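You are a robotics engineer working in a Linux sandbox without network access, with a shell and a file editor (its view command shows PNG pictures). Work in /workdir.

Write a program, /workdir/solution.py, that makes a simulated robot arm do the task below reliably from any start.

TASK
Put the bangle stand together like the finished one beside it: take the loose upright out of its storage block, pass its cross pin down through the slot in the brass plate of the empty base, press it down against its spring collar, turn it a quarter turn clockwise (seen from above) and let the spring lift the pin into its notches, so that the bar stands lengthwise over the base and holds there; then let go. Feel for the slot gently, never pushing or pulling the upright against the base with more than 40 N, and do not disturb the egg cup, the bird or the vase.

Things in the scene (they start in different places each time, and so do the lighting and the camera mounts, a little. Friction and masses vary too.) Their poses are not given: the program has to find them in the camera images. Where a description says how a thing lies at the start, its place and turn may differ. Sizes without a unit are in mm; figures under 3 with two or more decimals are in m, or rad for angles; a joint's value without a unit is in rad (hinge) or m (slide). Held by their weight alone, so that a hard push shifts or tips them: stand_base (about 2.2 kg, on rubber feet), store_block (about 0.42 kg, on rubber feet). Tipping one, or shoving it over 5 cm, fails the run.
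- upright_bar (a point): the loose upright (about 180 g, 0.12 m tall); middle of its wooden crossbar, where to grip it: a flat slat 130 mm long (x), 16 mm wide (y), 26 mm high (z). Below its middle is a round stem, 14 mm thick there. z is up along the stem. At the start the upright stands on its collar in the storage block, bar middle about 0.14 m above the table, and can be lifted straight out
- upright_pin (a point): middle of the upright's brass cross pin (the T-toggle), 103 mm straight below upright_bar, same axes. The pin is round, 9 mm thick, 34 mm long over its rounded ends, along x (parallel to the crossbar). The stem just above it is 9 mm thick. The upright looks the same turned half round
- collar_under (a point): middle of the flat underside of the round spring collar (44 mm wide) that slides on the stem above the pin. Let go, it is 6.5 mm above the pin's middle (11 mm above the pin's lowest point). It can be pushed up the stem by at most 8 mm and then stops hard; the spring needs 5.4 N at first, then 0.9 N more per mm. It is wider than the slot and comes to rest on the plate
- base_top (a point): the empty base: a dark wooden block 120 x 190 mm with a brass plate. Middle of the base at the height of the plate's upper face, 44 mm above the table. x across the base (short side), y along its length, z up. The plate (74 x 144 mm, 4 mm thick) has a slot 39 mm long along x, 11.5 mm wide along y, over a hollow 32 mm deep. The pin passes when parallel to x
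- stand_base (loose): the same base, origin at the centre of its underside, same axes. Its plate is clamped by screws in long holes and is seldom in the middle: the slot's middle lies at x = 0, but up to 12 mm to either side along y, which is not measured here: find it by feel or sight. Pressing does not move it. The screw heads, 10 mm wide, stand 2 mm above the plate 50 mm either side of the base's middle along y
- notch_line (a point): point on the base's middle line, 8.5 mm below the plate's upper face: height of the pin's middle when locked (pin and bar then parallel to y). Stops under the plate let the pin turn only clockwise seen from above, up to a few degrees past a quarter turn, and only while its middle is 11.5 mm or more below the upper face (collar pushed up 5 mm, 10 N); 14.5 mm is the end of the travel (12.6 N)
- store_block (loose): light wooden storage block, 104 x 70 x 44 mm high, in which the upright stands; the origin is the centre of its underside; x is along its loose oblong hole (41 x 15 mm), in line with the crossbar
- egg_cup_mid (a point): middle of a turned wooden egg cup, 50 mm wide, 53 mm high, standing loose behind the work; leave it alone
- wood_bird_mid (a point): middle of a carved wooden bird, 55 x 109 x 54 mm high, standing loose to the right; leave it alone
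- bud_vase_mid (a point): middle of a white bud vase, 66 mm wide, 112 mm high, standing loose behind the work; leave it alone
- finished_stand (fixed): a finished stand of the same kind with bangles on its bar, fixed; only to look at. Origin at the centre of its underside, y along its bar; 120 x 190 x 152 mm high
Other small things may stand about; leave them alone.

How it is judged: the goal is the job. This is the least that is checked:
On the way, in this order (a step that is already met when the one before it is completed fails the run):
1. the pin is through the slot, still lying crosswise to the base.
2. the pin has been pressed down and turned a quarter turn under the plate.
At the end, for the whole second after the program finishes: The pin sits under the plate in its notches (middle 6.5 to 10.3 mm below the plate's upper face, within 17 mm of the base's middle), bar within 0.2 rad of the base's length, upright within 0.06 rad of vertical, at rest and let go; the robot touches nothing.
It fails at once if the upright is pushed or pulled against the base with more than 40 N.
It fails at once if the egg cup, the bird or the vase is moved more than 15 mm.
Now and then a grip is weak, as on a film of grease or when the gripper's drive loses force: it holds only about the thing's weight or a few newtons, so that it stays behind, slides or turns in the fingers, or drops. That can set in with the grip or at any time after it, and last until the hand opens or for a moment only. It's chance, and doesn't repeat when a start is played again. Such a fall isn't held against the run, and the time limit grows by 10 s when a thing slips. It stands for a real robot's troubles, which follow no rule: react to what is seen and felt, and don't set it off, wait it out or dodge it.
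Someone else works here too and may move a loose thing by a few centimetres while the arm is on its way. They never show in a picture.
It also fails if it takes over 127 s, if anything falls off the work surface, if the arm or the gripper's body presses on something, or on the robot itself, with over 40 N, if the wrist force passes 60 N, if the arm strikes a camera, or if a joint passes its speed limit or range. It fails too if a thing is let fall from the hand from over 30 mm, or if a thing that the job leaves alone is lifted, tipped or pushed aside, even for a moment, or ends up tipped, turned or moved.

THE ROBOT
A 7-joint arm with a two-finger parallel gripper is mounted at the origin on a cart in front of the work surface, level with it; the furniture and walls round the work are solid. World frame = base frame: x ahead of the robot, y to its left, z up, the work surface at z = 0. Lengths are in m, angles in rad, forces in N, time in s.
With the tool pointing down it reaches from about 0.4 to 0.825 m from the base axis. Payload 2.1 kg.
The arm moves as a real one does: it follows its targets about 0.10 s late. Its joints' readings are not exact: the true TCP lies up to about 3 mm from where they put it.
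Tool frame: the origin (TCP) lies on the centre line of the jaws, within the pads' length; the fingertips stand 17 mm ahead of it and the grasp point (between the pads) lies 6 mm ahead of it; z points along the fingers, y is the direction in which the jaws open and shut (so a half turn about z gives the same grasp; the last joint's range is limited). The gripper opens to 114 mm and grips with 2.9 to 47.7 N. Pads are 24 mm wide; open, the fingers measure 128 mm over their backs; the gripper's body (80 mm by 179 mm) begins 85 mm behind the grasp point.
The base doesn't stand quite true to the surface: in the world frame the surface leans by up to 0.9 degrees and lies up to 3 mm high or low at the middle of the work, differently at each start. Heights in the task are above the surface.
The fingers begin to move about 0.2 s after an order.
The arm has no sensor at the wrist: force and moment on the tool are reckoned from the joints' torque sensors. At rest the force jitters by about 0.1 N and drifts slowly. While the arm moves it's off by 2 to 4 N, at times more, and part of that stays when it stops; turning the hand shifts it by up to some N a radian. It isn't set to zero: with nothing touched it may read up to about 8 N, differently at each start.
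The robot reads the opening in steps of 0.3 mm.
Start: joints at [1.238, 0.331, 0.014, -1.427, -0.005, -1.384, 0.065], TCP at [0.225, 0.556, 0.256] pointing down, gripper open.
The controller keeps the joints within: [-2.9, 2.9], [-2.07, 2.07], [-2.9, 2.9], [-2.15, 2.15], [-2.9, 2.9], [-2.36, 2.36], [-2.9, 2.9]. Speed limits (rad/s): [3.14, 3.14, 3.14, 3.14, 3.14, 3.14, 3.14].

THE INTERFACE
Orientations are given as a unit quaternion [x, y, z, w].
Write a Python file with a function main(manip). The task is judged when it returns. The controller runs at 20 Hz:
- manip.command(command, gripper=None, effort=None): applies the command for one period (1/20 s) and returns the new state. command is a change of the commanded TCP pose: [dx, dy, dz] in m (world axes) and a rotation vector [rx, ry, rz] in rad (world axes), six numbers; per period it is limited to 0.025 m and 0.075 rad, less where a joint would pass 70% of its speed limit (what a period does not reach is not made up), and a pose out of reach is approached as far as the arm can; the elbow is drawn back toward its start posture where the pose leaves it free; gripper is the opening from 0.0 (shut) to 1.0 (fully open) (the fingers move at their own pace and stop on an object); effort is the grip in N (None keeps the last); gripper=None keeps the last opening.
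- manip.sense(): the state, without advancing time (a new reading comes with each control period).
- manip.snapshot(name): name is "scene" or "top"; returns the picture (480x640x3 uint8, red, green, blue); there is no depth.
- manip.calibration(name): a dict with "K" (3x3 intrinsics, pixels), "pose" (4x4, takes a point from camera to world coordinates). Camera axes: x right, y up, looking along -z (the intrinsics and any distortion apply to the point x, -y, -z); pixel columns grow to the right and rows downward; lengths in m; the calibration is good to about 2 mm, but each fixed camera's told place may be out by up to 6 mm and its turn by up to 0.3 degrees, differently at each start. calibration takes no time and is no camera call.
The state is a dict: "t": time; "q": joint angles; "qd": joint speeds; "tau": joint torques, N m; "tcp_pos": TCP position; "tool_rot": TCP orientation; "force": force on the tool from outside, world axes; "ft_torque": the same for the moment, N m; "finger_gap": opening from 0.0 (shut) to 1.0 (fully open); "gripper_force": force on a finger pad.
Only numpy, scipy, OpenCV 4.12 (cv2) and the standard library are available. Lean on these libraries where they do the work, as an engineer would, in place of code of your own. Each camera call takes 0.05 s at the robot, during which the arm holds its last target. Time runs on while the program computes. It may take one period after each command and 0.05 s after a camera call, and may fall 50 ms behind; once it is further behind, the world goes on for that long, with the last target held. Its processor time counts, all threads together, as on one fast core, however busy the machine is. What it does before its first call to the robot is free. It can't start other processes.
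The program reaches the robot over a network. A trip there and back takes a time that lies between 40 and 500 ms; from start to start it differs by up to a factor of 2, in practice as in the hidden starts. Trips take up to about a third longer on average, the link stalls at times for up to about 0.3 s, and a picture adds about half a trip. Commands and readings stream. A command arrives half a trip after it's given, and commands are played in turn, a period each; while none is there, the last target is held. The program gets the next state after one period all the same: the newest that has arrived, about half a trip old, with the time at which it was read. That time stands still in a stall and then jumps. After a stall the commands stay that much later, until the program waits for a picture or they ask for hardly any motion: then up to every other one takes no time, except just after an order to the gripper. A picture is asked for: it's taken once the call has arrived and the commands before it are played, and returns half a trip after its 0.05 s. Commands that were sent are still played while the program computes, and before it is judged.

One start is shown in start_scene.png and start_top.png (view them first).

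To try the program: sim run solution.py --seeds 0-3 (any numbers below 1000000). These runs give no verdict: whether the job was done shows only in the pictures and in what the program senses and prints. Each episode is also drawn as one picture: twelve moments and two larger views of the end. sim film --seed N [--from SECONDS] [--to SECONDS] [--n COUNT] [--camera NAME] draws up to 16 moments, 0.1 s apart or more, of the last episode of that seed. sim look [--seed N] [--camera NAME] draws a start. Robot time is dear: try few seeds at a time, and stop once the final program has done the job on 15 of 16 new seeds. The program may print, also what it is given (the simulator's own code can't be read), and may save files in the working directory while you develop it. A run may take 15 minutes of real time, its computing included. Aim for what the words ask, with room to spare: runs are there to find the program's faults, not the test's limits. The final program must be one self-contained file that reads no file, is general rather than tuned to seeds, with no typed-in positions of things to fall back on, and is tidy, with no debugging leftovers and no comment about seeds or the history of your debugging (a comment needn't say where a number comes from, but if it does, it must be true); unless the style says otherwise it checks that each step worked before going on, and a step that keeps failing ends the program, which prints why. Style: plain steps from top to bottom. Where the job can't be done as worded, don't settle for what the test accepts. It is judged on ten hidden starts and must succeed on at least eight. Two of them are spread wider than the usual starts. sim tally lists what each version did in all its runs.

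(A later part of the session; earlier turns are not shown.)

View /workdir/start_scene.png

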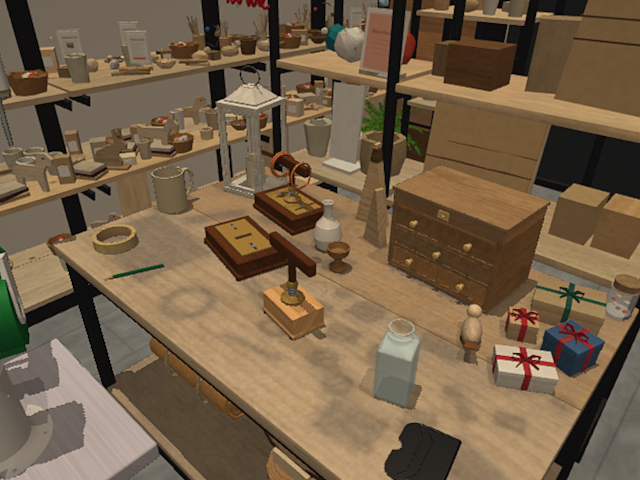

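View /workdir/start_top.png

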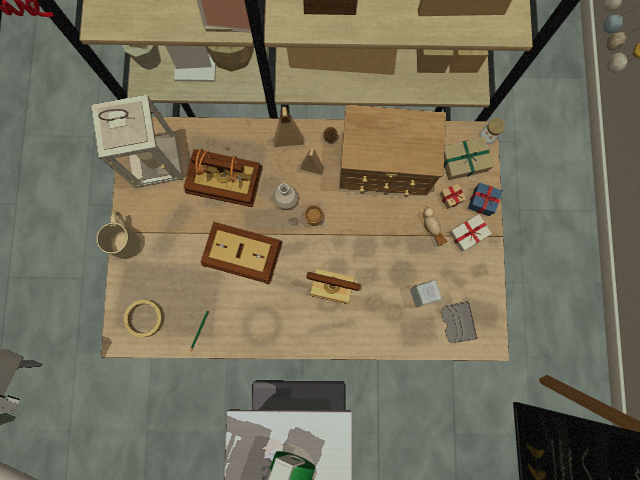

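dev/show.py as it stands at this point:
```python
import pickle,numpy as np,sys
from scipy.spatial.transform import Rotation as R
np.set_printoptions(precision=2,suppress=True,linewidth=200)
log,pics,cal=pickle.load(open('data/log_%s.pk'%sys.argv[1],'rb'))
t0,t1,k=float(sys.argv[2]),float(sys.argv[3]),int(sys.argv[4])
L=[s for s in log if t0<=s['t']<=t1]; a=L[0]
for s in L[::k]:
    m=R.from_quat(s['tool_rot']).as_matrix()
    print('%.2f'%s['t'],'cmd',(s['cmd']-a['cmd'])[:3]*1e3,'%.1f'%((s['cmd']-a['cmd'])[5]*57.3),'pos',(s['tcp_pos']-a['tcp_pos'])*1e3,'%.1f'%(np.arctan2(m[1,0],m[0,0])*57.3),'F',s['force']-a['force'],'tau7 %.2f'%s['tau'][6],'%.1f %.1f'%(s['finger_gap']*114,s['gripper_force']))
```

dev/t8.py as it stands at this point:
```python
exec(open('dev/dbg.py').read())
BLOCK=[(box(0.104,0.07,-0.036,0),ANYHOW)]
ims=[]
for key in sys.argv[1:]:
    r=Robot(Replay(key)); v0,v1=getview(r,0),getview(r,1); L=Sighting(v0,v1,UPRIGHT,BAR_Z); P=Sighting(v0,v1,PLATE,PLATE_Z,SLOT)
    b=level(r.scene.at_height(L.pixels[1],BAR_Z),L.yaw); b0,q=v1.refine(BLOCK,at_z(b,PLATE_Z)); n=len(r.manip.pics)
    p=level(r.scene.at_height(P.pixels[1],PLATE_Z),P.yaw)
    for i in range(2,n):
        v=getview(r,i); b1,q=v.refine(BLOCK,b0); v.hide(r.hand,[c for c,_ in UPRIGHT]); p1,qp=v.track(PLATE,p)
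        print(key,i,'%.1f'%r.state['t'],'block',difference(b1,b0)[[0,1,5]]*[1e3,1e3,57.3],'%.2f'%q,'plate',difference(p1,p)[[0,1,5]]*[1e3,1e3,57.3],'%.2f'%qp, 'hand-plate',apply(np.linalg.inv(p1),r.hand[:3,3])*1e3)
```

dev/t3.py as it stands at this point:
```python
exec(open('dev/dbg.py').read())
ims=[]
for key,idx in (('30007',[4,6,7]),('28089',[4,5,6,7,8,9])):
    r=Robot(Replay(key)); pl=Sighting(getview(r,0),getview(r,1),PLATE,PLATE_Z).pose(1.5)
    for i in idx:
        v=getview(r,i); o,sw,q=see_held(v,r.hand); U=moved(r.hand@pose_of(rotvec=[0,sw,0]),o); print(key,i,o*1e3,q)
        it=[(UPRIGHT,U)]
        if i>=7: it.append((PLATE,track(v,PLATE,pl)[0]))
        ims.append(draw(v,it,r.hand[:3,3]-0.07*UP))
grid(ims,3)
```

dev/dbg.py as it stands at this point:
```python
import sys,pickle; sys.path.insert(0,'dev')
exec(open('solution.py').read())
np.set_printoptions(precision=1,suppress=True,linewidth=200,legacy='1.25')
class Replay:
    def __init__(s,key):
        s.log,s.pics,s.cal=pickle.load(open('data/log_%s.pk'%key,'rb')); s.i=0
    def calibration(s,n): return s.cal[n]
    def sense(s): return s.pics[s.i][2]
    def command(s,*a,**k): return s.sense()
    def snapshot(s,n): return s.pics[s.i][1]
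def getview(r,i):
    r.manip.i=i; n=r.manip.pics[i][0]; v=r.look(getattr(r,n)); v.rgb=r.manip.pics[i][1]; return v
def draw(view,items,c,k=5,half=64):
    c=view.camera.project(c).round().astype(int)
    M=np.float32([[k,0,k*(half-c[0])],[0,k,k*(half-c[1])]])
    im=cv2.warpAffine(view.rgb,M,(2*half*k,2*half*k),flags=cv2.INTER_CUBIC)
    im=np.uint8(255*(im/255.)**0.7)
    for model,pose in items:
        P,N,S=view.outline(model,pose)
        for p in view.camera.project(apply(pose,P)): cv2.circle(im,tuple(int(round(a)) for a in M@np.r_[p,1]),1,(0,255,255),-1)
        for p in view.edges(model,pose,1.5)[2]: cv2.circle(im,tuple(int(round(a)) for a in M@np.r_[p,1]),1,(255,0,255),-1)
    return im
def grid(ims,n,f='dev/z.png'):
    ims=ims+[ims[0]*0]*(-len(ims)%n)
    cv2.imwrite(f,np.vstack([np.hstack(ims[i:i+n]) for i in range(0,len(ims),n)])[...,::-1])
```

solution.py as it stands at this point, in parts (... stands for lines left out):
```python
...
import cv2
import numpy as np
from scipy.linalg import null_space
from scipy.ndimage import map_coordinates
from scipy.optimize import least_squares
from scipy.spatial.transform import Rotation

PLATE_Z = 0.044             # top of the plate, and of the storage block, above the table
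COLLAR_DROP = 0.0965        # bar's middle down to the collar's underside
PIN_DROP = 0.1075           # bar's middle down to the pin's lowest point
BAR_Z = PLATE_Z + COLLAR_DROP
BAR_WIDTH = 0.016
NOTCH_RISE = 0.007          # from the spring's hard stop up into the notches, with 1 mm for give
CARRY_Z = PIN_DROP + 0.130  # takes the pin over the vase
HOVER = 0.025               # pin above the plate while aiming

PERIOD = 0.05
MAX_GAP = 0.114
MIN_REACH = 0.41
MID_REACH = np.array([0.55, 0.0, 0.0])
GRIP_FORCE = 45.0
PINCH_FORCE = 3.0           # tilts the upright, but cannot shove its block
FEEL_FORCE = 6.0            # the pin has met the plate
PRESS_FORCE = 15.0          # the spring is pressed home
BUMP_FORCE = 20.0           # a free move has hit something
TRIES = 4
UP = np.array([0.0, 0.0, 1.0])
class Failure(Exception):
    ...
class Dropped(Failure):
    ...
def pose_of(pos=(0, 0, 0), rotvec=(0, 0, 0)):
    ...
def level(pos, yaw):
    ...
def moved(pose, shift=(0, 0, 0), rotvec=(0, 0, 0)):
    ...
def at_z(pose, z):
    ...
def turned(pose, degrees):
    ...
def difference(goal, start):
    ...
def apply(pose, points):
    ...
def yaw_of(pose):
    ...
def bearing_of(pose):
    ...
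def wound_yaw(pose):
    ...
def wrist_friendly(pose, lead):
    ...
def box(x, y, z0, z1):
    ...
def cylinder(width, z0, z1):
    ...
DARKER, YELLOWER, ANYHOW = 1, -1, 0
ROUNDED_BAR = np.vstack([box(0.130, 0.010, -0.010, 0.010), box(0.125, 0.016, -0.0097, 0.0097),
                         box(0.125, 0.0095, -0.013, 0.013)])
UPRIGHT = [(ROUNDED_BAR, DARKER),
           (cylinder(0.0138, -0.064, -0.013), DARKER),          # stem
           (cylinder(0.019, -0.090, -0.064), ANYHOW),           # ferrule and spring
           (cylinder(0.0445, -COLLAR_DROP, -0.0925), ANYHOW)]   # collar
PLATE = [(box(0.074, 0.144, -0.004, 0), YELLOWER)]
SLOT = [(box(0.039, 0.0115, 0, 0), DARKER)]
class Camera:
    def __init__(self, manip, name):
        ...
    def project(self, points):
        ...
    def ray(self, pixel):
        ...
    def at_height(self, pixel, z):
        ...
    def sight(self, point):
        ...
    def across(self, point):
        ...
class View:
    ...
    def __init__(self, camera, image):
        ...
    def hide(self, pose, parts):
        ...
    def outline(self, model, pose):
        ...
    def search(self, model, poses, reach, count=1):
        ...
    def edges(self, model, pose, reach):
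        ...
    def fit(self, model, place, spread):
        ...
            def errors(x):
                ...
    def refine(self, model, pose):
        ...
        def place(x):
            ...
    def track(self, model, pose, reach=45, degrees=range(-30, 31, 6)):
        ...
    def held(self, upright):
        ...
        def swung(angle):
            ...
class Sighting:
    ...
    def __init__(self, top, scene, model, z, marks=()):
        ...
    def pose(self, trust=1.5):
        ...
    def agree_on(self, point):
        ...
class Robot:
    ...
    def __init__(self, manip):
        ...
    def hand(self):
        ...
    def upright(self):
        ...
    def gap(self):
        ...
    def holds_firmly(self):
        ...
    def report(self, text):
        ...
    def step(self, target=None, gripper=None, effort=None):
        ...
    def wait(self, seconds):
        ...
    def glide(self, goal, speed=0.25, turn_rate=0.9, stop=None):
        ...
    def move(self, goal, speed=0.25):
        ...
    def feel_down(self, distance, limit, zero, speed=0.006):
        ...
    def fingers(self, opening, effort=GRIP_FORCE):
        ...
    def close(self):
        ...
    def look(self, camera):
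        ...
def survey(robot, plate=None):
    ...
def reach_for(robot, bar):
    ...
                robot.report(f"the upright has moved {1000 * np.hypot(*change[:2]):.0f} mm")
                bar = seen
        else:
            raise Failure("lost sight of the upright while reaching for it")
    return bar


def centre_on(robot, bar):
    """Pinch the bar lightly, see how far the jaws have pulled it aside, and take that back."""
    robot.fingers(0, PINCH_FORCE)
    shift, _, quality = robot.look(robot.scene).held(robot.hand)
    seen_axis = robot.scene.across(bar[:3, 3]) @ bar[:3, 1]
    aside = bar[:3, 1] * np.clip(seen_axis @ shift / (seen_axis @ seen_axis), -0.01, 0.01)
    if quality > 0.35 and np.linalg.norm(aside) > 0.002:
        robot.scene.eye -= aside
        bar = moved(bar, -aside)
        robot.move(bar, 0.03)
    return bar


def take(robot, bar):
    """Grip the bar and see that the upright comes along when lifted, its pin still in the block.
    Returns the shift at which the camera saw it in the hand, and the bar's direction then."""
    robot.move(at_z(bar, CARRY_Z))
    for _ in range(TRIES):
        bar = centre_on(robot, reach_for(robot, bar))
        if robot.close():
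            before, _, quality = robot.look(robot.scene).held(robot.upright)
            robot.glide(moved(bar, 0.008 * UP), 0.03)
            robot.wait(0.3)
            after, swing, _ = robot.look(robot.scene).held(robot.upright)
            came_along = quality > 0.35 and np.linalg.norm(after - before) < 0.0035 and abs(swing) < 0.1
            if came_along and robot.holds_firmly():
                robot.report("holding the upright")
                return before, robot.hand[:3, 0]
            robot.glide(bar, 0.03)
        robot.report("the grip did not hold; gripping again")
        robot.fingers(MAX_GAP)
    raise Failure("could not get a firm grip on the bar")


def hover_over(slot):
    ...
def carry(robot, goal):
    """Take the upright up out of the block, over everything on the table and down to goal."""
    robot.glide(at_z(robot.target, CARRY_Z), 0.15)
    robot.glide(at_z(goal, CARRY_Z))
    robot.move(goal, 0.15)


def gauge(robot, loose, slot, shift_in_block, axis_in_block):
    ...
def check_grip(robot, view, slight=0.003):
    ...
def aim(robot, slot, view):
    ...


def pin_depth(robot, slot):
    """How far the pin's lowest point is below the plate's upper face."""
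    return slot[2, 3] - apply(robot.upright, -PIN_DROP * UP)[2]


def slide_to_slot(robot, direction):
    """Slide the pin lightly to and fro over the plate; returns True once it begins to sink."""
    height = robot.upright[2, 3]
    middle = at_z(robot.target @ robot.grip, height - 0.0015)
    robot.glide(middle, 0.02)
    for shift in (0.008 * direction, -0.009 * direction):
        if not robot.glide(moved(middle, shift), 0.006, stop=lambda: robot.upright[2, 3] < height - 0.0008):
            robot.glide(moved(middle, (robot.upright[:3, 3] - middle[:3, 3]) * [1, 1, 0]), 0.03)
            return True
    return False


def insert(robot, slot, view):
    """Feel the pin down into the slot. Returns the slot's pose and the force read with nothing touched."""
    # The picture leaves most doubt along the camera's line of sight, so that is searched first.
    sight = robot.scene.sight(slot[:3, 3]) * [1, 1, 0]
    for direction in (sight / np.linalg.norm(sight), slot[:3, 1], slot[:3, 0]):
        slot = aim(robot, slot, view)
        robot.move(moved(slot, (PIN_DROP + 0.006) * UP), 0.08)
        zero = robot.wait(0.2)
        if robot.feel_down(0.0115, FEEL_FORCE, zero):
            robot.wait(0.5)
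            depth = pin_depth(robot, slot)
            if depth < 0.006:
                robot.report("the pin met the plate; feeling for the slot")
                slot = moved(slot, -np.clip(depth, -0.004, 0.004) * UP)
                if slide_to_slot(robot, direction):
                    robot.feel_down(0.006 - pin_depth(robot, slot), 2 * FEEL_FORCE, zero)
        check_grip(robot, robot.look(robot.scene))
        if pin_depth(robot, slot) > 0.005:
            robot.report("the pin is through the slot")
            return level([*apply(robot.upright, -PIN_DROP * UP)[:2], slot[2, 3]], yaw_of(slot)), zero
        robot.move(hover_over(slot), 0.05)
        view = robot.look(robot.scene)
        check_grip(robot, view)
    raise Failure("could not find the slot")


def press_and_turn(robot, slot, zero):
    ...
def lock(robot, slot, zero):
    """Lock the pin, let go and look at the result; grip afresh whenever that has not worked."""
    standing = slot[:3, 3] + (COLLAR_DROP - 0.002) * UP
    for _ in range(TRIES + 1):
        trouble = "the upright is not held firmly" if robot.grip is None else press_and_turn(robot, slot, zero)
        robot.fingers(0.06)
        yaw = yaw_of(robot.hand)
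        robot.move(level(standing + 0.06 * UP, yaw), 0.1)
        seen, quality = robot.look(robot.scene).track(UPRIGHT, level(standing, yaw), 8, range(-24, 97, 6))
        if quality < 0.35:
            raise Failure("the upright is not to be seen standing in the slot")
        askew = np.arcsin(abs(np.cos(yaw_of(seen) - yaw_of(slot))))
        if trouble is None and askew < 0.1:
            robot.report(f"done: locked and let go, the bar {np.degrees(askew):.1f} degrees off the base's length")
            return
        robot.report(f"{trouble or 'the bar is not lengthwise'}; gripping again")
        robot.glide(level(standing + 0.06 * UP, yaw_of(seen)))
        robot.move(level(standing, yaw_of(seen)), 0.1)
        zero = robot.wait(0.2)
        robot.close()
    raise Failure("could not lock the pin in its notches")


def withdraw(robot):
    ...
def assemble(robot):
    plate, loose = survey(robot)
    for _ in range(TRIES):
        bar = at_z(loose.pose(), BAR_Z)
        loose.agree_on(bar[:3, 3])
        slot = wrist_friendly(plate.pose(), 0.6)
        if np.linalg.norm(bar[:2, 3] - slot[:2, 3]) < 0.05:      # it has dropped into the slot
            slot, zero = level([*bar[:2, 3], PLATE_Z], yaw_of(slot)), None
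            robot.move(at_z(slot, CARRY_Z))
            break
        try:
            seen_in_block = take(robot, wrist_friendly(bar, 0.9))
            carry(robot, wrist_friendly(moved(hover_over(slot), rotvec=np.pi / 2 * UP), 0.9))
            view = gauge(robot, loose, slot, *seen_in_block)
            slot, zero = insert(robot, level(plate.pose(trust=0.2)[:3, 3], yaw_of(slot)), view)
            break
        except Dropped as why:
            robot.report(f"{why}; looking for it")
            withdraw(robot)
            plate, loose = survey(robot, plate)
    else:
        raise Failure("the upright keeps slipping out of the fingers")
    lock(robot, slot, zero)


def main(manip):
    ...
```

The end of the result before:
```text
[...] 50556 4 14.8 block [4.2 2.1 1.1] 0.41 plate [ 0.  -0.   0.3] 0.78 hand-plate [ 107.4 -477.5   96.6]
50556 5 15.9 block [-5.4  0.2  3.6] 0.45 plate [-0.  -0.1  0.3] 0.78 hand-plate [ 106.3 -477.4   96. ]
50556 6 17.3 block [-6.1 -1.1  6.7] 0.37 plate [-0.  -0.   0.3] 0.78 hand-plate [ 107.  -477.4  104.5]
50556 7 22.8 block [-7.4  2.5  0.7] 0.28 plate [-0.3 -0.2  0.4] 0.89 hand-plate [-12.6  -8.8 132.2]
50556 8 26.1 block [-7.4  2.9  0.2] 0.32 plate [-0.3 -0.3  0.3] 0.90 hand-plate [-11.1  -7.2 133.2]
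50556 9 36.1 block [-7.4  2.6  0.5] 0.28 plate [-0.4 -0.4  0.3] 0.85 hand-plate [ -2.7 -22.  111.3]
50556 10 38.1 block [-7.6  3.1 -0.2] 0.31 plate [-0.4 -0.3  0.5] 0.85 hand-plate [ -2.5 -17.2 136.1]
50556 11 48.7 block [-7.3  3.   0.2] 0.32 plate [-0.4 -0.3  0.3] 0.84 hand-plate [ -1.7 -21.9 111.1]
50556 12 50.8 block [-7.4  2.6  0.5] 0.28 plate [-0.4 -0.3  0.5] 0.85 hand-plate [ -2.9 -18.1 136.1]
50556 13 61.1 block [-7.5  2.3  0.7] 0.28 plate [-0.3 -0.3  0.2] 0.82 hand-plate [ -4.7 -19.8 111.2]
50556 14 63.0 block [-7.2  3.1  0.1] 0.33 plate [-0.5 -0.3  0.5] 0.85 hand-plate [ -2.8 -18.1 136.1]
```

```bash
cd /workdir; cat > dev/t9.py <<'E'
exec(open('dev/dbg.py').read())
ims=[]
for key in ('28089','97545','50556'):
    r=Robot(Replay(key)); v0,v1=getview(r,0),getview(r,1); L=Sighting(v0,v1,UPRIGHT,BAR_Z)
    b=level(r.scene.at_height(L.pixels[1],BAR_Z),L.yaw); b0,q=v1.refine([(box(0.104,0.07,-0.036,0),ANYHOW)],at_z(b,PLATE_Z))
    for i in (1,4,5,6,8):
        v=getview(r,i); v.hidden=[]; ims.append(draw(v,[([(box(0.104,0.07,0,0.0001),ANYHOW)],b0)],b[:3,3]-.07*UP,3,62))
grid(ims,5)
E
python3 dev/t9.py; python3 dev/show.py 28089 14.5 20.5 3
```

View /workdir/dev/z.png

```text
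14.99 cmd [0. 0. 0.] 0.0 pos [0. 0. 0.] 74.2 F [0. 0. 0.] tau7 0.02 18.1 3.0
15.15 cmd [ 0.95 -0.27  0.  ] 0.0 pos [-0.06  0.02 -0.03] 74.2 F [ 0.05 -0.33  0.1 ] tau7 -0.03 18.1 3.0
15.29 cmd [ 3.23 -0.91  0.  ] 0.0 pos [-0.08  0.03 -0.04] 74.2 F [ 0.11 -0.37  0.37] tau7 0.07 18.1 3.0
15.45 cmd [ 5.52 -1.56  0.  ] 0.0 pos [-0.11  0.06 -0.09] 74.3 F [ 0.28 -0.86  0.09] tau7 -0.11 18.1 3.0
15.59 cmd [ 6.47 -1.82  0.  ] 0.0 pos [0.08 0.14 0.  ] 74.3 F [-0.12 -0.38 -0.5 ] tau7 0.06 18.1 3.0
15.74 cmd [ 6.47 -1.82  0.  ] 0.0 pos [ 3.42 -0.8   0.25] 74.3 F [ 3.08 -0.11  0.2 ] tau7 -0.07 17.2 3.0
15.90 cmd [ 6.47 -1.82  0.  ] 0.0 pos [ 5.64 -1.53  0.11] 74.3 F [ 1.16 -0.85  1.26] tau7 -0.03 16.9 3.0
16.04 cmd [ 6.47 -1.82  0.  ] 0.0 pos [ 6.11 -1.72 -0.01] 74.3 F [ 1.47 -1.19  1.51] tau7 0.02 16.7 3.0
16.19 cmd [ 6.47 -1.82  0.  ] 0.0 pos [ 6.25 -1.77 -0.05] 74.3 F [ 1.39 -1.22  1.57] tau7 -0.06 16.7 3.0
16.35 cmd [ 6.47 -1.82  0.  ] 0.0 pos [ 6.33 -1.79 -0.07] 74.3 F [ 1.4  -1.14  1.76] tau7 -0.01 16.7 3.0
16.49 cmd [ 6.47 -1.82  0.  ] 0.0 pos [ 6.87 -1.87 -0.12] 74.6 F [ 0.81 -1.13 -0.51] tau7 0.07 15.8 45.0
16.64 cmd [ 6.47 -1.82  0.  ] 0.0 pos [ 6.87 -1.88 -0.15] 74.5 F [ 0.36 -0.42 -0.48] tau7 0.14 15.8 45.0
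17.25 cmd [ 6.47 -1.82  0.46] 0.0 pos [ 6.88 -1.91 -0.17] 74.3 F [ 0.43 -0.23 -0.29] tau7 0.17 15.8 45.0
17.40 cmd [ 6.47 -1.82  2.58] 0.0 pos [ 6.87 -1.91 -0.17] 74.3 F [ 0.24 -0.19 -0.36] tau7 0.08 15.8 45.0
17.55 cmd [ 6.47 -1.82  5.42] 0.0 pos [ 6.86 -1.91 -0.17] 74.3 F [ 0.78 -0.3  -0.51] tau7 0.04 15.8 45.0
17.70 cmd [ 6.47 -1.82  7.54] 0.0 pos [ 5.94 -1.54 -0.05] 74.3 F [ 1.93  0.48 -2.17] tau7 0.10 15.8 45.0
17.85 cmd [ 6.47 -1.82  8.  ] 0.0 pos [ 4.64 -1.14  1.74] 74.3 F [ 3.11  1.06 -2.94] tau7 0.00 15.8 45.0
18.01 cmd [ 6.47 -1.82  8.  ] 0.0 pos [ 4.47 -1.23  5.36] 74.2 F [ 1.51  0.18 -2.45] tau7 0.06 15.8 45.0
18.60 cmd [ 6.47 -1.82  8.  ] 0.0 pos [ 6.07 -1.73  7.82] 74.3 F [ 2.25 -2.11 -1.83] tau7 -0.08 15.8 45.0
18.75 cmd [ 6.47 -1.82 12.41] 0.0 pos [ 6.21 -1.76  7.86] 74.3 F [ 2.13 -1.66 -2.04] tau7 -0.04 15.8 45.0
18.90 cmd [ 6.47 -1.82 24.75] 0.0 pos [ 6.28 -1.77  7.88] 74.3 F [ 2.23 -1.48 -1.91] tau7 0.02 15.8 45.0
19.06 cmd [ 6.47 -1.82 42.6 ] 0.0 pos [ 6.38 -1.73 10.17] 74.3 F [ 1.54 -1.26 -2.36] tau7 -0.03 15.8 45.0
19.20 cmd [ 6.47 -1.82 62.4 ] 0.0 pos [ 6.35 -1.78 19.57] 74.3 F [ 0.72 -0.52 -2.99] tau7 0.01 15.8 45.0
19.34 cmd [ 6.47 -1.82 80.25] 0.0 pos [ 6.45 -1.84 34.9 ] 74.3 F [ 1.21  0.65 -1.17] tau7 0.02 15.8 45.0
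19.50 cmd [ 6.47 -1.82 92.59] 0.0 pos [ 6.53 -1.87 55.46] 74.3 F [ 1.34 -1.06 -3.82] tau7 -0.15 15.8 45.0
19.65 cmd [ 6.47 -1.82 97.  ] 0.0 pos [ 6.45 -1.83 73.3 ] 74.3 F [ 1.82 -0.04 -1.45] tau7 -0.05 15.8 45.0
19.80 cmd [ 6.23  2.41 97.  ] -0.1 pos [ 6.52 -1.87 88.18] 74.3 F [ 0.45  0.94 -3.14] tau7 0.09 15.8 45.0
19.95 cmd [ 5.55 14.94 97.  ] -0.2 pos [ 6.49 -1.86 95.92] 74.3 F [ 0.81  2.29 -1.32] tau7 0.05 15.8 45.0
20.10 cmd [ 4.44 35.26 97.  ] -0.5 pos [ 6.44 -1.22 97.39] 74.1 F [ 0.6  -0.07 -2.77] tau7 0.04 15.8 45.0
20.26 cmd [ 2.95 62.57 97.  ] -0.8 pos [ 5.36  5.52 98.55] 73.7 F [ 0.54 -4.31 -1.54] tau7 -0.15 15.8 45.0
20.40 cmd [ 1.14 95.76 97.  ] -1.2 pos [ 5.04 24.74 97.67] 73.7 F [ 1.44 -1.21 -1.69] tau7 -0.04 15.8 45.0
```

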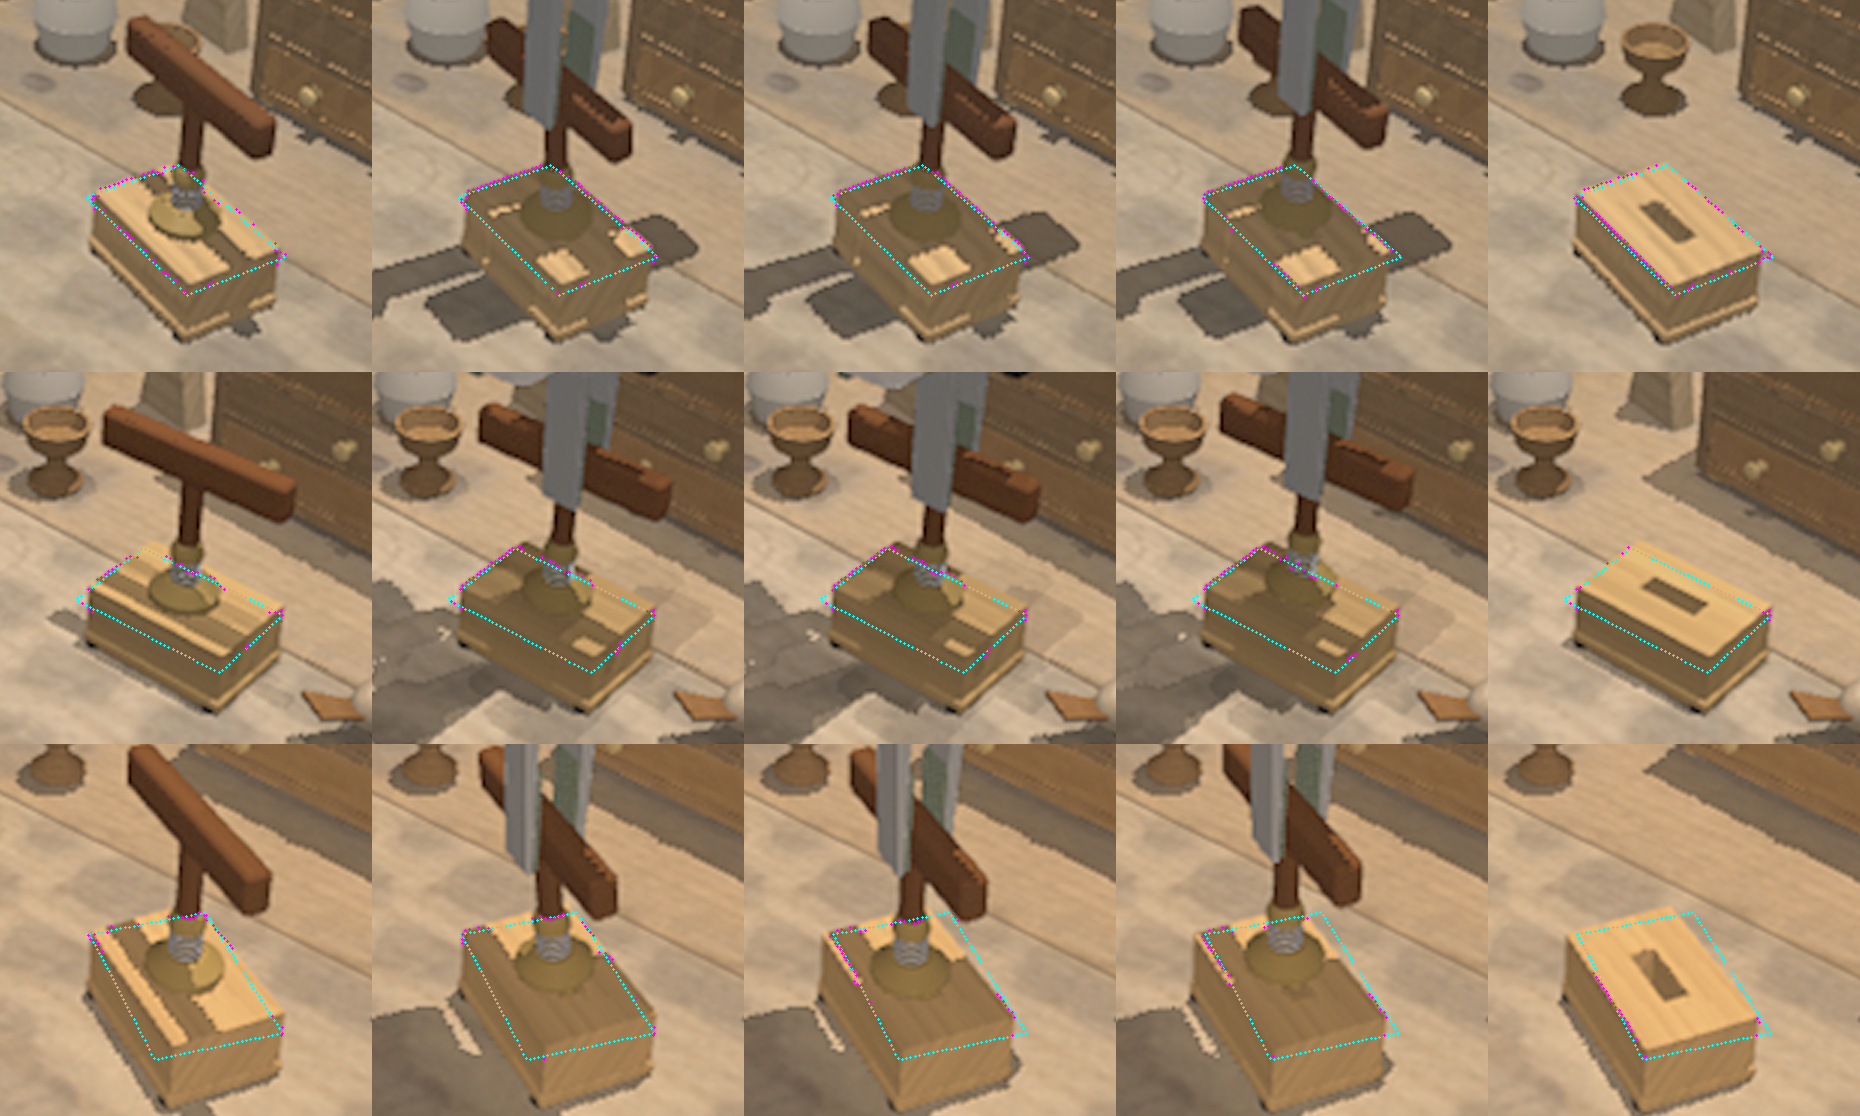

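```bash
cd /workdir; python3 - <<'E'
s=open('solution.py').read()
a=s.index("def centre_on"); b=s.index("def take(")
s=s[:a]+'''def centre_on(robot, bar):
    """Pinch the bar lightly, see how far the jaws have made it lean on its collar, and take that back."""
    def pulled(aside, slide=0.0):
        foot = [0, slide, abs(aside - slide) * COLLAR_RADIUS / COLLAR_DROP - COLLAR_DROP]
        return bar @ pose_of(foot, [(slide - aside) / COLLAR_DROP, 0, 0]) @ pose_of(COLLAR_DROP * UP)

    robot.fingers(0, PINCH_FORCE)
    view = robot.look(robot.scene)
    starts = (0.0, -0.005, 0.005, -0.01, 0.01)
    fits = [view.fit(UPRIGHT, lambda x: pulled(start + x[0], x[1]), [0.005, 0.001]) for start in starts]
    quality, aside = max((quality, start + x[0]) for start, (x, quality) in zip(starts, fits))
    if quality > 0.35 and abs(aside) > 0.0015:
        robot.scene.eye -= aside * bar[:3, 1]
        bar = moved(bar, -aside * bar[:3, 1])
        robot.move(bar, 0.03)
    return bar


'''+s[b:]
s=s.replace("BAR_WIDTH = 0.016\n","BAR_WIDTH = 0.016\nCOLLAR_RADIUS = 0.022\n")
a=s.index("def slide_to_slot"); b=s.index("def insert(")
s=s[:a]+'''def slide_to_slot(robot, direction):
    """Slide the pin lightly to and fro over the plate; returns True once it begins to sink. The arm
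    gives under the drag, so each stroke aims further than it goes."""
    landed = robot.upright[:3, 3]
    middle = at_z(robot.target @ robot.grip, landed[2] - 0.001)
    robot.glide(middle, 0.02)

    def sinking():
        return robot.upright[2, 3] < landed[2] - 0.0008

    for way in (direction, -direction):
        robot.glide(moved(middle, 0.02 * way), 0.008,
                    stop=lambda: sinking() or (robot.upright[:3, 3] - landed) @ way > 0.008)
        robot.glide(moved(middle, (robot.upright[:3, 3] - middle[:3, 3]) * [1, 1, 0]), 0.05)
        robot.wait(0.3)
        if sinking():
            return True
    return False


'''+s[b:]
open('solution.py','w').write(s)
E
cat > dev/t10.py <<'E'
exec(open('dev/dbg.py').read().replace("open('solution.py').read()","open('solution.py').read().replace('    if quality > 0.35 and abs(aside)','    print([(round(1e3*(s+x[0]),1),round(1e3*x[1],1),round(q,2)) for s,(x,q) in zip(starts,fits)],round(robot.gap*1e3,1))\\n    if quality > 0.35 and abs(aside)')"))
for key in ('28089','97545','50556','58125'):
    r=Robot(Replay(key)); L=Sighting(getview(r,0),getview(r,1),UPRIGHT,BAR_Z); getview(r,3); bar=level(np.r_[r.hand[:2,3],BAR_Z],yaw_of(r.hand)); L.agree_on(bar[:3,3])
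    r.manip.i=4; r.fingers=lambda *a:0; r.move=lambda *a:0; centre_on(r,bar)
E
python3 dev/t10.py
cat > dev/mkerr.py <<'E'
s=open('/workdir/solution.py').read()
s=s.replace("        loose.agree_on(bar[:3, 3])\n","        bar = bar @ pose_of([0, 0.005, 0])\n        loose.agree_on(bar[:3, 3])\n")
s=s.replace("        robot.move(moved(slot, (PIN_DROP + 0.006) * UP), 0.08)","        slot = moved(slot, ERR * sight / np.linalg.norm(sight))\n        robot.move(moved(slot, (PIN_DROP + 0.006) * UP), 0.08)")
s=s.replace("    if quality > 0.35 and abs(aside)","    print('aside', aside, quality, robot.gap)\n    if quality > 0.35 and abs(aside)")
s=s.replace("            came_along =","            print('G', before @ bar[:3, 1], before, after, quality)\n            came_along =")
for n,e in (('a',0.009),('b',-0.007)): open('/workdir/dev/err_%s.py'%n,'w').write(s+'\nERR=%f\n'%e+open('/workdir/dev/wrap.py').read())
E
python3 dev/mkerr.py; sim run dev/err_b.py --seeds 17; sim run dev/err_a.py --seeds 19; sim tally | tail -3
```

```text
[(10.9, -1.7, 0.71), (-9.3, 0.1, 0.25), (10.9, -1.7, 0.7), (-9.3, 0.1, 0.25), (10.9, -1.7, 0.7)] 18.1
[(-3.2, -1.0, 0.76), (-3.2, -1.1, 0.75), (-3.2, -1.0, 0.76), (-3.2, -1.0, 0.76), (-3.2, -1.0, 0.75)] 16.4
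[(13.3, 1.0, 0.69), (-7.6, 2.0, 0.22), (13.3, 1.0, 0.68), (-7.7, 1.9, 0.22), (13.3, 1.0, 0.68)] 18.7
[(-9.8, -0.9, 0.73), (-9.8, -0.9, 0.73), (-9.8, -0.9, 0.73), (-9.8, -0.9, 0.73), (-9.8, -0.9, 0.73)] 17.5
seed 17: ran (50.94 s, 1.54 s of it while the program computed)
  peaks (forces smoothed over 0.04 s; joint_speed as a share of its limit): {'wrist_N': 18.36, 'joint_speed': 0.31}
  printed:
    log 50556
    aside 0.011374171454029778 0.7107438016528925 0.018090998766954376
    G -0.00040123262885422657 [ 2.40129013e-04 -4.21745898e-04 -4.89431487e-05] [ 2.19566358e-04 -2.26712529e-04  8.48037365e-05] 0.8448275862068966
     18.8 s  holding the upright
     30.9 s  the pin met the plate; feeling for the slot
     35.3 s  the pin is through the slot
     46.2 s  pressed and turned; the spring lifted the pin 5.7 mm
     49.4 s  done: locked and let go, the bar 0.4 degrees off the base's length
seed 17 drawn, picture: /workdir/pics/film_53_17.png
1 run
seed 19: ran (73.17 s, 1.25 s of it while the program computed)
  peaks (forces smoothed over 0.04 s; joint_speed as a share of its limit): {'wrist_N': 18.51, 'joint_speed': 0.32}
  printed:
    log 19330
    aside 0.008210224469989084 0.6615384615384615 0.017516681345781222
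    G -1.1816829093881304e-05 [5.49010312e-05 9.36020091e-05 2.16860293e-04] [-0.00018975  0.00027924  0.00022319] 0.7857142857142857
     18.4 s  holding the upright
     30.9 s  the pin met the plate; feeling for the slot
     45.0 s  the pin met the plate; feeling for the slot
     61.7 s  the pin met the plate; feeling for the slot
     71.6 s  stopped: could not find the slot
seed 19 drawn, picture: /workdir/pics/film_54_19.png
1 run
version 12, dev/err_b.py: 1 runs, on seeds 17; peak wrist force 18 N, highest fall 0 mm, largest shift of a thing to be left alone 0 mm
version 13, dev/err_a.py: 1 runs, on seeds 19; peak wrist force 18 N, highest fall 0 mm, largest shift of a thing to be left alone 0 mm
The program as it stands hasn't run.
```

```bash
cd /workdir; python3 dev/show.py 19330 29.8 40 5; python3 dev/t8.py 19330 | cut -d' ' -f1-3,8-40
```

```text
29.84 cmd [0. 0. 0.] 0.0 pos [0. 0. 0.] -22.6 F [0. 0. 0.] tau7 0.16 15.8 45.0
30.09 cmd [ 0.   0.  -1.5] 0.0 pos [ 0.02 -0.   -1.26] -22.6 F [-0.41 -1.21 -0.48] tau7 0.28 15.8 45.0
30.35 cmd [ 0.  0. -3.] 0.0 pos [ 0.1  -0.05 -1.71] -22.6 F [ 0.08 -0.66  3.36] tau7 0.21 15.8 45.0
30.59 cmd [ 0.   0.  -3.6] 0.0 pos [ 0.19 -0.1  -1.88] -22.6 F [-0.54 -0.76  8.86] tau7 0.19 15.8 45.0
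30.84 cmd [ 0.   0.  -3.6] 0.0 pos [ 0.4  -0.19 -2.01] -22.6 F [-1.59 -0.74 13.79] tau7 0.32 15.8 44.9
31.09 cmd [ 0.    0.   -2.92] 0.0 pos [ 0.44 -0.19 -2.01] -22.6 F [-1.81 -0.94 13.67] tau7 0.29 15.8 44.9
31.34 cmd [ 0.    0.   -0.63] 0.0 pos [ 0.44 -0.19 -2.01] -22.6 F [-1.86 -0.83 13.69] tau7 0.31 15.8 44.9
31.60 cmd [ 0.08  0.07 -0.32] 0.0 pos [ 0.33 -0.14 -1.9 ] -22.6 F [-1.44 -0.65  9.31] tau7 0.34 15.8 45.0
31.85 cmd [ 0.55  0.46 -0.32] 0.0 pos [ 0.19 -0.07 -1.83] -22.6 F [-0.96 -0.92  6.85] tau7 0.37 15.8 45.0
32.09 cmd [ 1.41  1.2  -0.32] 0.0 pos [ 0.24 -0.04 -1.84] -22.6 F [-0.37 -0.72  7.03] tau7 0.27 15.8 45.0
32.35 cmd [ 2.63  2.24 -0.32] 0.0 pos [ 0.32  0.09 -1.85] -22.6 F [-0.64 -1.19  7.6 ] tau7 0.33 15.8 45.0
32.60 cmd [ 4.13  3.51 -0.32] 0.0 pos [ 0.39  0.29 -1.86] -22.7 F [-2.14 -2.08  7.17] tau7 0.37 15.8 45.0
32.85 cmd [ 5.82  4.95 -0.32] 0.0 pos [ 0.53  0.51 -1.8 ] -22.6 F [-2.42 -1.82  5.36] tau7 0.34 15.8 45.0
33.10 cmd [ 7.62  6.48 -0.32] 0.0 pos [ 1.16  0.34 -1.86] -22.6 F [-4.13 -1.27  6.97] tau7 0.37 15.8 45.0
33.34 cmd [ 9.42  8.   -0.32] 0.0 pos [ 2.65  0.61 -1.85] -22.6 F [-4.81 -0.84  5.47] tau7 0.31 15.8 45.0
33.59 cmd [11.11  9.44 -0.32] 0.0 pos [ 4.41  1.26 -1.82] -22.4 F [-3.78 -0.3   6.46] tau7 0.29 15.8 45.0
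33.84 cmd [12.61 10.72 -0.32] 0.0 pos [ 6.23  2.24 -1.79] -22.5 F [-4.38 -2.03  5.57] tau7 0.38 15.8 45.0
34.10 cmd [13.83 11.75 -0.32] 0.0 pos [ 7.99  3.43 -1.76] -22.5 F [-2.45 -2.25  4.66] tau7 0.26 15.8 45.0
34.34 cmd [11.37  8.2  -0.32] 0.0 pos [ 9.38  4.47 -1.74] -22.5 F [-3.67 -2.41  5.55] tau7 0.39 15.8 45.0
34.59 cmd [ 8.22  3.65 -0.32] 0.0 pos [10.11  5.05 -1.73] -22.5 F [-2.78 -2.47  5.64] tau7 0.30 15.8 45.0
34.84 cmd [ 8.11  3.48 -0.32] 0.0 pos [ 9.86  4.27 -1.77] -22.4 F [-3.59 -1.58  7.26] tau7 0.26 15.8 45.0
35.10 cmd [ 8.04  3.44 -0.32] 0.0 pos [ 9.49  4.14 -1.75] -22.4 F [-2.36 -3.05  7.78] tau7 0.38 15.8 45.0
35.35 cmd [ 7.67  3.17 -0.32] 0.0 pos [ 9.45  4.07 -1.75] -22.4 F [-2.04 -2.2   7.51] tau7 0.39 15.8 45.0
35.60 cmd [ 6.97  2.68 -0.32] 0.0 pos [ 9.37  4.01 -1.75] -22.4 F [-1.64 -2.4   7.68] tau7 0.32 15.8 45.0
35.84 cmd [ 5.97  1.98 -0.32] 0.0 pos [ 9.2   3.88 -1.73] -22.4 F [-0.99 -1.72  7.31] tau7 0.25 15.8 45.0
36.09 cmd [ 4.69  1.07 -0.32] 0.0 pos [ 9.02  3.78 -1.73] -22.5 F [-0.87 -0.47  7.38] tau7 0.18 15.8 45.0
36.34 cmd [ 3.16  0.   -0.32] 0.0 pos [ 8.77  3.6  -1.72] -22.6 F [-0.4   0.25  7.69] tau7 0.12 15.8 45.0
36.60 cmd [ 1.45 -1.21 -0.32] 0.0 pos [ 8.45  3.38 -1.71] -22.6 F [-0.84  0.75  7.  ] tau7 0.29 15.8 45.0
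36.84 cmd [-0.42 -2.52 -0.32] 0.0 pos [ 7.82  2.8  -1.68] -22.6 F [-0.47  0.44  6.38] tau7 0.20 15.8 45.0
37.09 cmd [-2.37 -3.9  -0.32] 0.0 pos [ 6.44  1.49 -1.68] -22.5 F [-0.17 -0.18  6.83] tau7 0.22 15.8 45.0
37.34 cmd [-4.36 -5.3  -0.32] 0.0 pos [ 4.84  0.26 -1.69] -22.5 F [1.91 0.5  6.58] tau7 0.06 15.8 45.0
37.59 cmd [-6.33 -6.68 -0.32] 0.0 pos [ 3.06 -0.84 -1.71] -22.4 F [2.33 0.34 6.89] tau7 0.08 15.8 45.0
37.85 cmd [-8.22 -8.01 -0.32] 0.0 pos [ 1.04 -2.11 -1.74] -22.4 F [2.25 0.47 6.06] tau7 0.03 15.8 45.0
38.09 cmd [-9.51 -8.91 -0.32] 0.0 pos [-6.74 -5.45 -5.5 ] -22.5 F [ 0.27  0.17 -0.9 ] tau7 0.07 15.8 45.0
38.35 cmd [-6.3  -6.37 -0.32] 0.0 pos [-8.12 -7.22 -4.18] -22.6 F [-1.21  2.45 -2.26] tau7 0.05 15.8 45.0
38.59 cmd [-4.54 -4.98 -0.32] 0.0 pos [-8.85 -7.76 -3.33] -22.8 F [ 0.12  1.83 -0.9 ] tau7 0.15 15.8 45.0
38.85 cmd [-4.54 -4.98 -0.32] 0.0 pos [-7.37 -8.24 -2.21] -22.9 F [-3.41 -0.36 -2.41] tau7 0.44 15.8 45.0
39.62 cmd [-4.06 -4.45  2.42] 0.0 pos [-4.61 -4.99 -3.06] -22.6 F [-2.13 -2.98 -0.83] tau7 0.52 15.8 45.0
39.87 cmd [-2.46 -2.69 11.61] 0.0 pos [-4.6  -4.87 -2.9 ] -22.6 F [-1.88 -2.95 -0.81] tau7 0.47 15.8 45.0
19330 2 9.4  1.5] 0.61 plate [ 0.   0.  -0.1] 1.00 hand-plate [-135.5  181.1  145.6]
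19330 3 11.3  2.4] 0.53 plate [-0.  -0.  -0.1] 1.00 hand-plate [-135.5  181.3   96. ]
19330 4 13.4 2.6] 0.56 plate [-0.  -0.  -0.1] 1.00 hand-plate [-135.2  181.    96.6]
19330 5 16.9  2.5] 0.53 plate [-0.  -0.  -0.1] 1.00 hand-plate [-126.9  181.3   96.9]
19330 6 18.4  2.3] 0.58 plate [ 0.  -0.  -0.1] 1.00 hand-plate [-127.3  181.   104.4]
19330 7 22.7 1.4 -0.1] 0.47 plate [-0.3 -0.3  0.2] 0.99 hand-plate [  0.5  11.  131. ]
19330 8 27.0 7.4 -0. ] 0.49 plate [-0.2 -0.3  0.1] 0.98 hand-plate [  0.5  11.  132.3]
19330 9 39.4  0.  -0.1] 0.54 plate [-0.2 -0.1  0.1] 0.98 hand-plate [ 15.6   6.6 104.3]
19330 10 41.4 0.42 plate [-0.1 -0.1 -0.1] 0.98 hand-plate [ 17.8  13.4 130.3]
19330 11 55.3 0.1 -0.1] 0.52 plate [-0.1 -0.1  0. ] 0.97 hand-plate [ 21.3   7.  104.4]
19330 12 58.0 0.44 plate [-0.2 -0.2 -0. ] 0.98 hand-plate [ 18.4  14.6 130.4]
19330 13 69.3 -0.6] 0.43 plate [-0.2 -0.2  0. ] 0.97 hand-plate [ 16.6  16.6 105.6]
19330 14 71.5 0.43 plate [-0.1 -0.2 -0.1] 0.98 hand-plate [ 18.2  14.4 130.3]
```

```bash
cd /workdir; python3 - <<'E'
s=open('solution.py').read()
a=s.index("def slide_to_slot"); b=s.index("def insert(")
s=s[:a]+'''def slide_to_slot(robot, direction):
    """Slide the pin lightly to and fro over the plate, and follow it down once it begins to sink.
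    The arm gives under the drag, so each stroke aims further than it goes."""
    landed = robot.upright[:3, 3]
    middle = at_z(robot.target @ robot.grip, landed[2] - 0.0015)
    robot.glide(middle, 0.02)

    def sinking():
        return robot.upright[2, 3] < landed[2] - 0.0008

    for way in (direction, -direction):
        robot.glide(moved(middle, 0.02 * way), 0.007,
                    stop=lambda: sinking() or (robot.upright[:3, 3] - landed) @ way > 0.008)
        here = moved(middle, (robot.upright[:3, 3] - middle[:3, 3]) * [1, 1, 0])
        if sinking():
            robot.glide(at_z(here, landed[2] - 0.005), 0.1)
            break
        robot.glide(here, 0.1)
    robot.wait(0.5)


'''+s[b:]
s=s.replace('''                if slide_to_slot(robot, direction):
                    robot.feel_down(0.006 - pin_depth(robot, slot), 2 * FEEL_FORCE, zero)
''','''                slide_to_slot(robot, direction)
                robot.feel_down(0.006 - pin_depth(robot, slot), 2 * FEEL_FORCE, zero)
''')
open('solution.py','w').write(s)
# harness: the fingers open once, with the pin just above the hole it came from / is going to
drop='''
        if not FIRED:
            FIRED.append(1); robot.move(%s, 0.05); g = robot.grip; robot.fingers(0.022); robot.glide(moved(robot.target, 0.04 * UP)); robot.grip = g; robot.step(gripper=0); robot.wait(2)
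'''
t=s.replace("        zero = robot.wait(0.2)\n        if robot.feel_down(0.0115",(drop%"moved(slot, (PIN_DROP + 0.01) * UP)")+"        zero = robot.wait(0.2)\n        if robot.feel_down(0.0115")
open('dev/drop_slot.py','w').write(t+'\nFIRED=[]\n')
t=s.replace("    robot.glide(at_z(robot.target, CARRY_Z), 0.15)\n","    for _ in [0]:"+(drop%"moved(robot.target, 0.008 * UP)")+"    robot.glide(at_z(robot.target, CARRY_Z), 0.15)\n")
open('dev/drop_block.py','w').write(t+'\nFIRED=[]\n')
E
python3 dev/mkerr.py; sim run dev/err_a.py --seeds 19; sim run dev/err_b.py --seeds 20; sim run dev/drop_slot.py --seeds 21;  sim run dev/drop_block.py --seeds 22
```

```text
seed 19: ran (56.78 s, 1.38 s of it while the program computed)
  peaks (forces smoothed over 0.04 s; joint_speed as a share of its limit): {'wrist_N': 20.29, 'joint_speed': 0.32}
  printed:
    log 19330
    aside 0.008203746509363948 0.676923076923077 0.017516681345781222
    G -4.632782217698887e-05 [8.09983398e-05 6.74493915e-05 2.06398240e-04] [-0.00017023  0.00028219  0.00025201] 0.75
     18.5 s  holding the upright
     31.1 s  the pin met the plate; feeling for the slot
     40.6 s  the pin is through the slot
     51.8 s  pressed and turned; the spring lifted the pin 5.0 mm
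     55.2 s  done: locked and let go, the bar 0.1 degrees off the base's length
seed 19 drawn, picture: /workdir/pics/film_55_19.png
1 run
seed 20: ran (63.38 s, 1.65 s of it while the program computed)
  peaks (forces smoothed over 0.04 s; joint_speed as a share of its limit): {'wrist_N': 17.13, 'joint_speed': 0.31}; upsets: ['stand_base was moved 26 mm at 10.8 s']
  printed:
    log 63809
    aside -0.0007086160546004612 0.625 0.016080887792848338
    G -0.0007601189558160444 [ 0.00086097 -0.00045862  0.00047848] [-0.00042979 -0.00166453 -0.00313172] 0.6036036036036037
     17.4 s  the grip did not hold; gripping again
    aside -0.003098669911789236 0.5892857142857143 0.016080887792848338
    G -0.00010693606826951157 [ 0.00021168 -0.00054065 -0.00052316] [-0.00036025 -0.00038308 -0.00108064] 0.6339285714285714
     28.8 s  holding the upright
     37.5 s  the base has moved 28 mm
     41.9 s  the pin met the plate; feeling for the slot
     46.8 s  the pin is through the slot
     58.5 s  pressed and turned; the spring lifted the pin 5.5 mm
     61.8 s  done: locked and let go, the bar 0.9 degrees off the base's length
seed 20 drawn, picture: /workdir/pics/film_56_20.png
1 run
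seed 21: ran (44.1 s, 3.37 s of it while the program computed)
  peaks (forces smoothed over 0.04 s; joint_speed as a share of its limit): {'wrist_N': 3.8, 'joint_speed': 0.32}
  printed:
     15.9 s  holding the upright
     25.3 s  the upright has slid 18 mm in the fingers
     30.3 s  the upright slipped out of the fingers; looking for it
     42.2 s  stopped: the upright is not to be seen standing anywhere
seed 21 drawn, picture: /workdir/pics/film_57_21.png
1 run
seed 22: ran (65.83 s, 1.98 s of it while the program computed)
  peaks (forces smoothed over 0.04 s; joint_speed as a share of its limit): {'wrist_N': 12.39, 'joint_speed': 0.33}
  printed:
     16.6 s  holding the upright
     19.3 s  the upright slipped out of the fingers; looking for it
     38.7 s  holding the upright
     50.8 s  the pin is through the slot
     61.4 s  pressed and turned; the spring lifted the pin 4.6 mm
     64.3 s  done: locked and let go, the bar 0.0 degrees off the base's length
seed 22 drawn, picture: /workdir/pics/film_58_22.png
1 run
```

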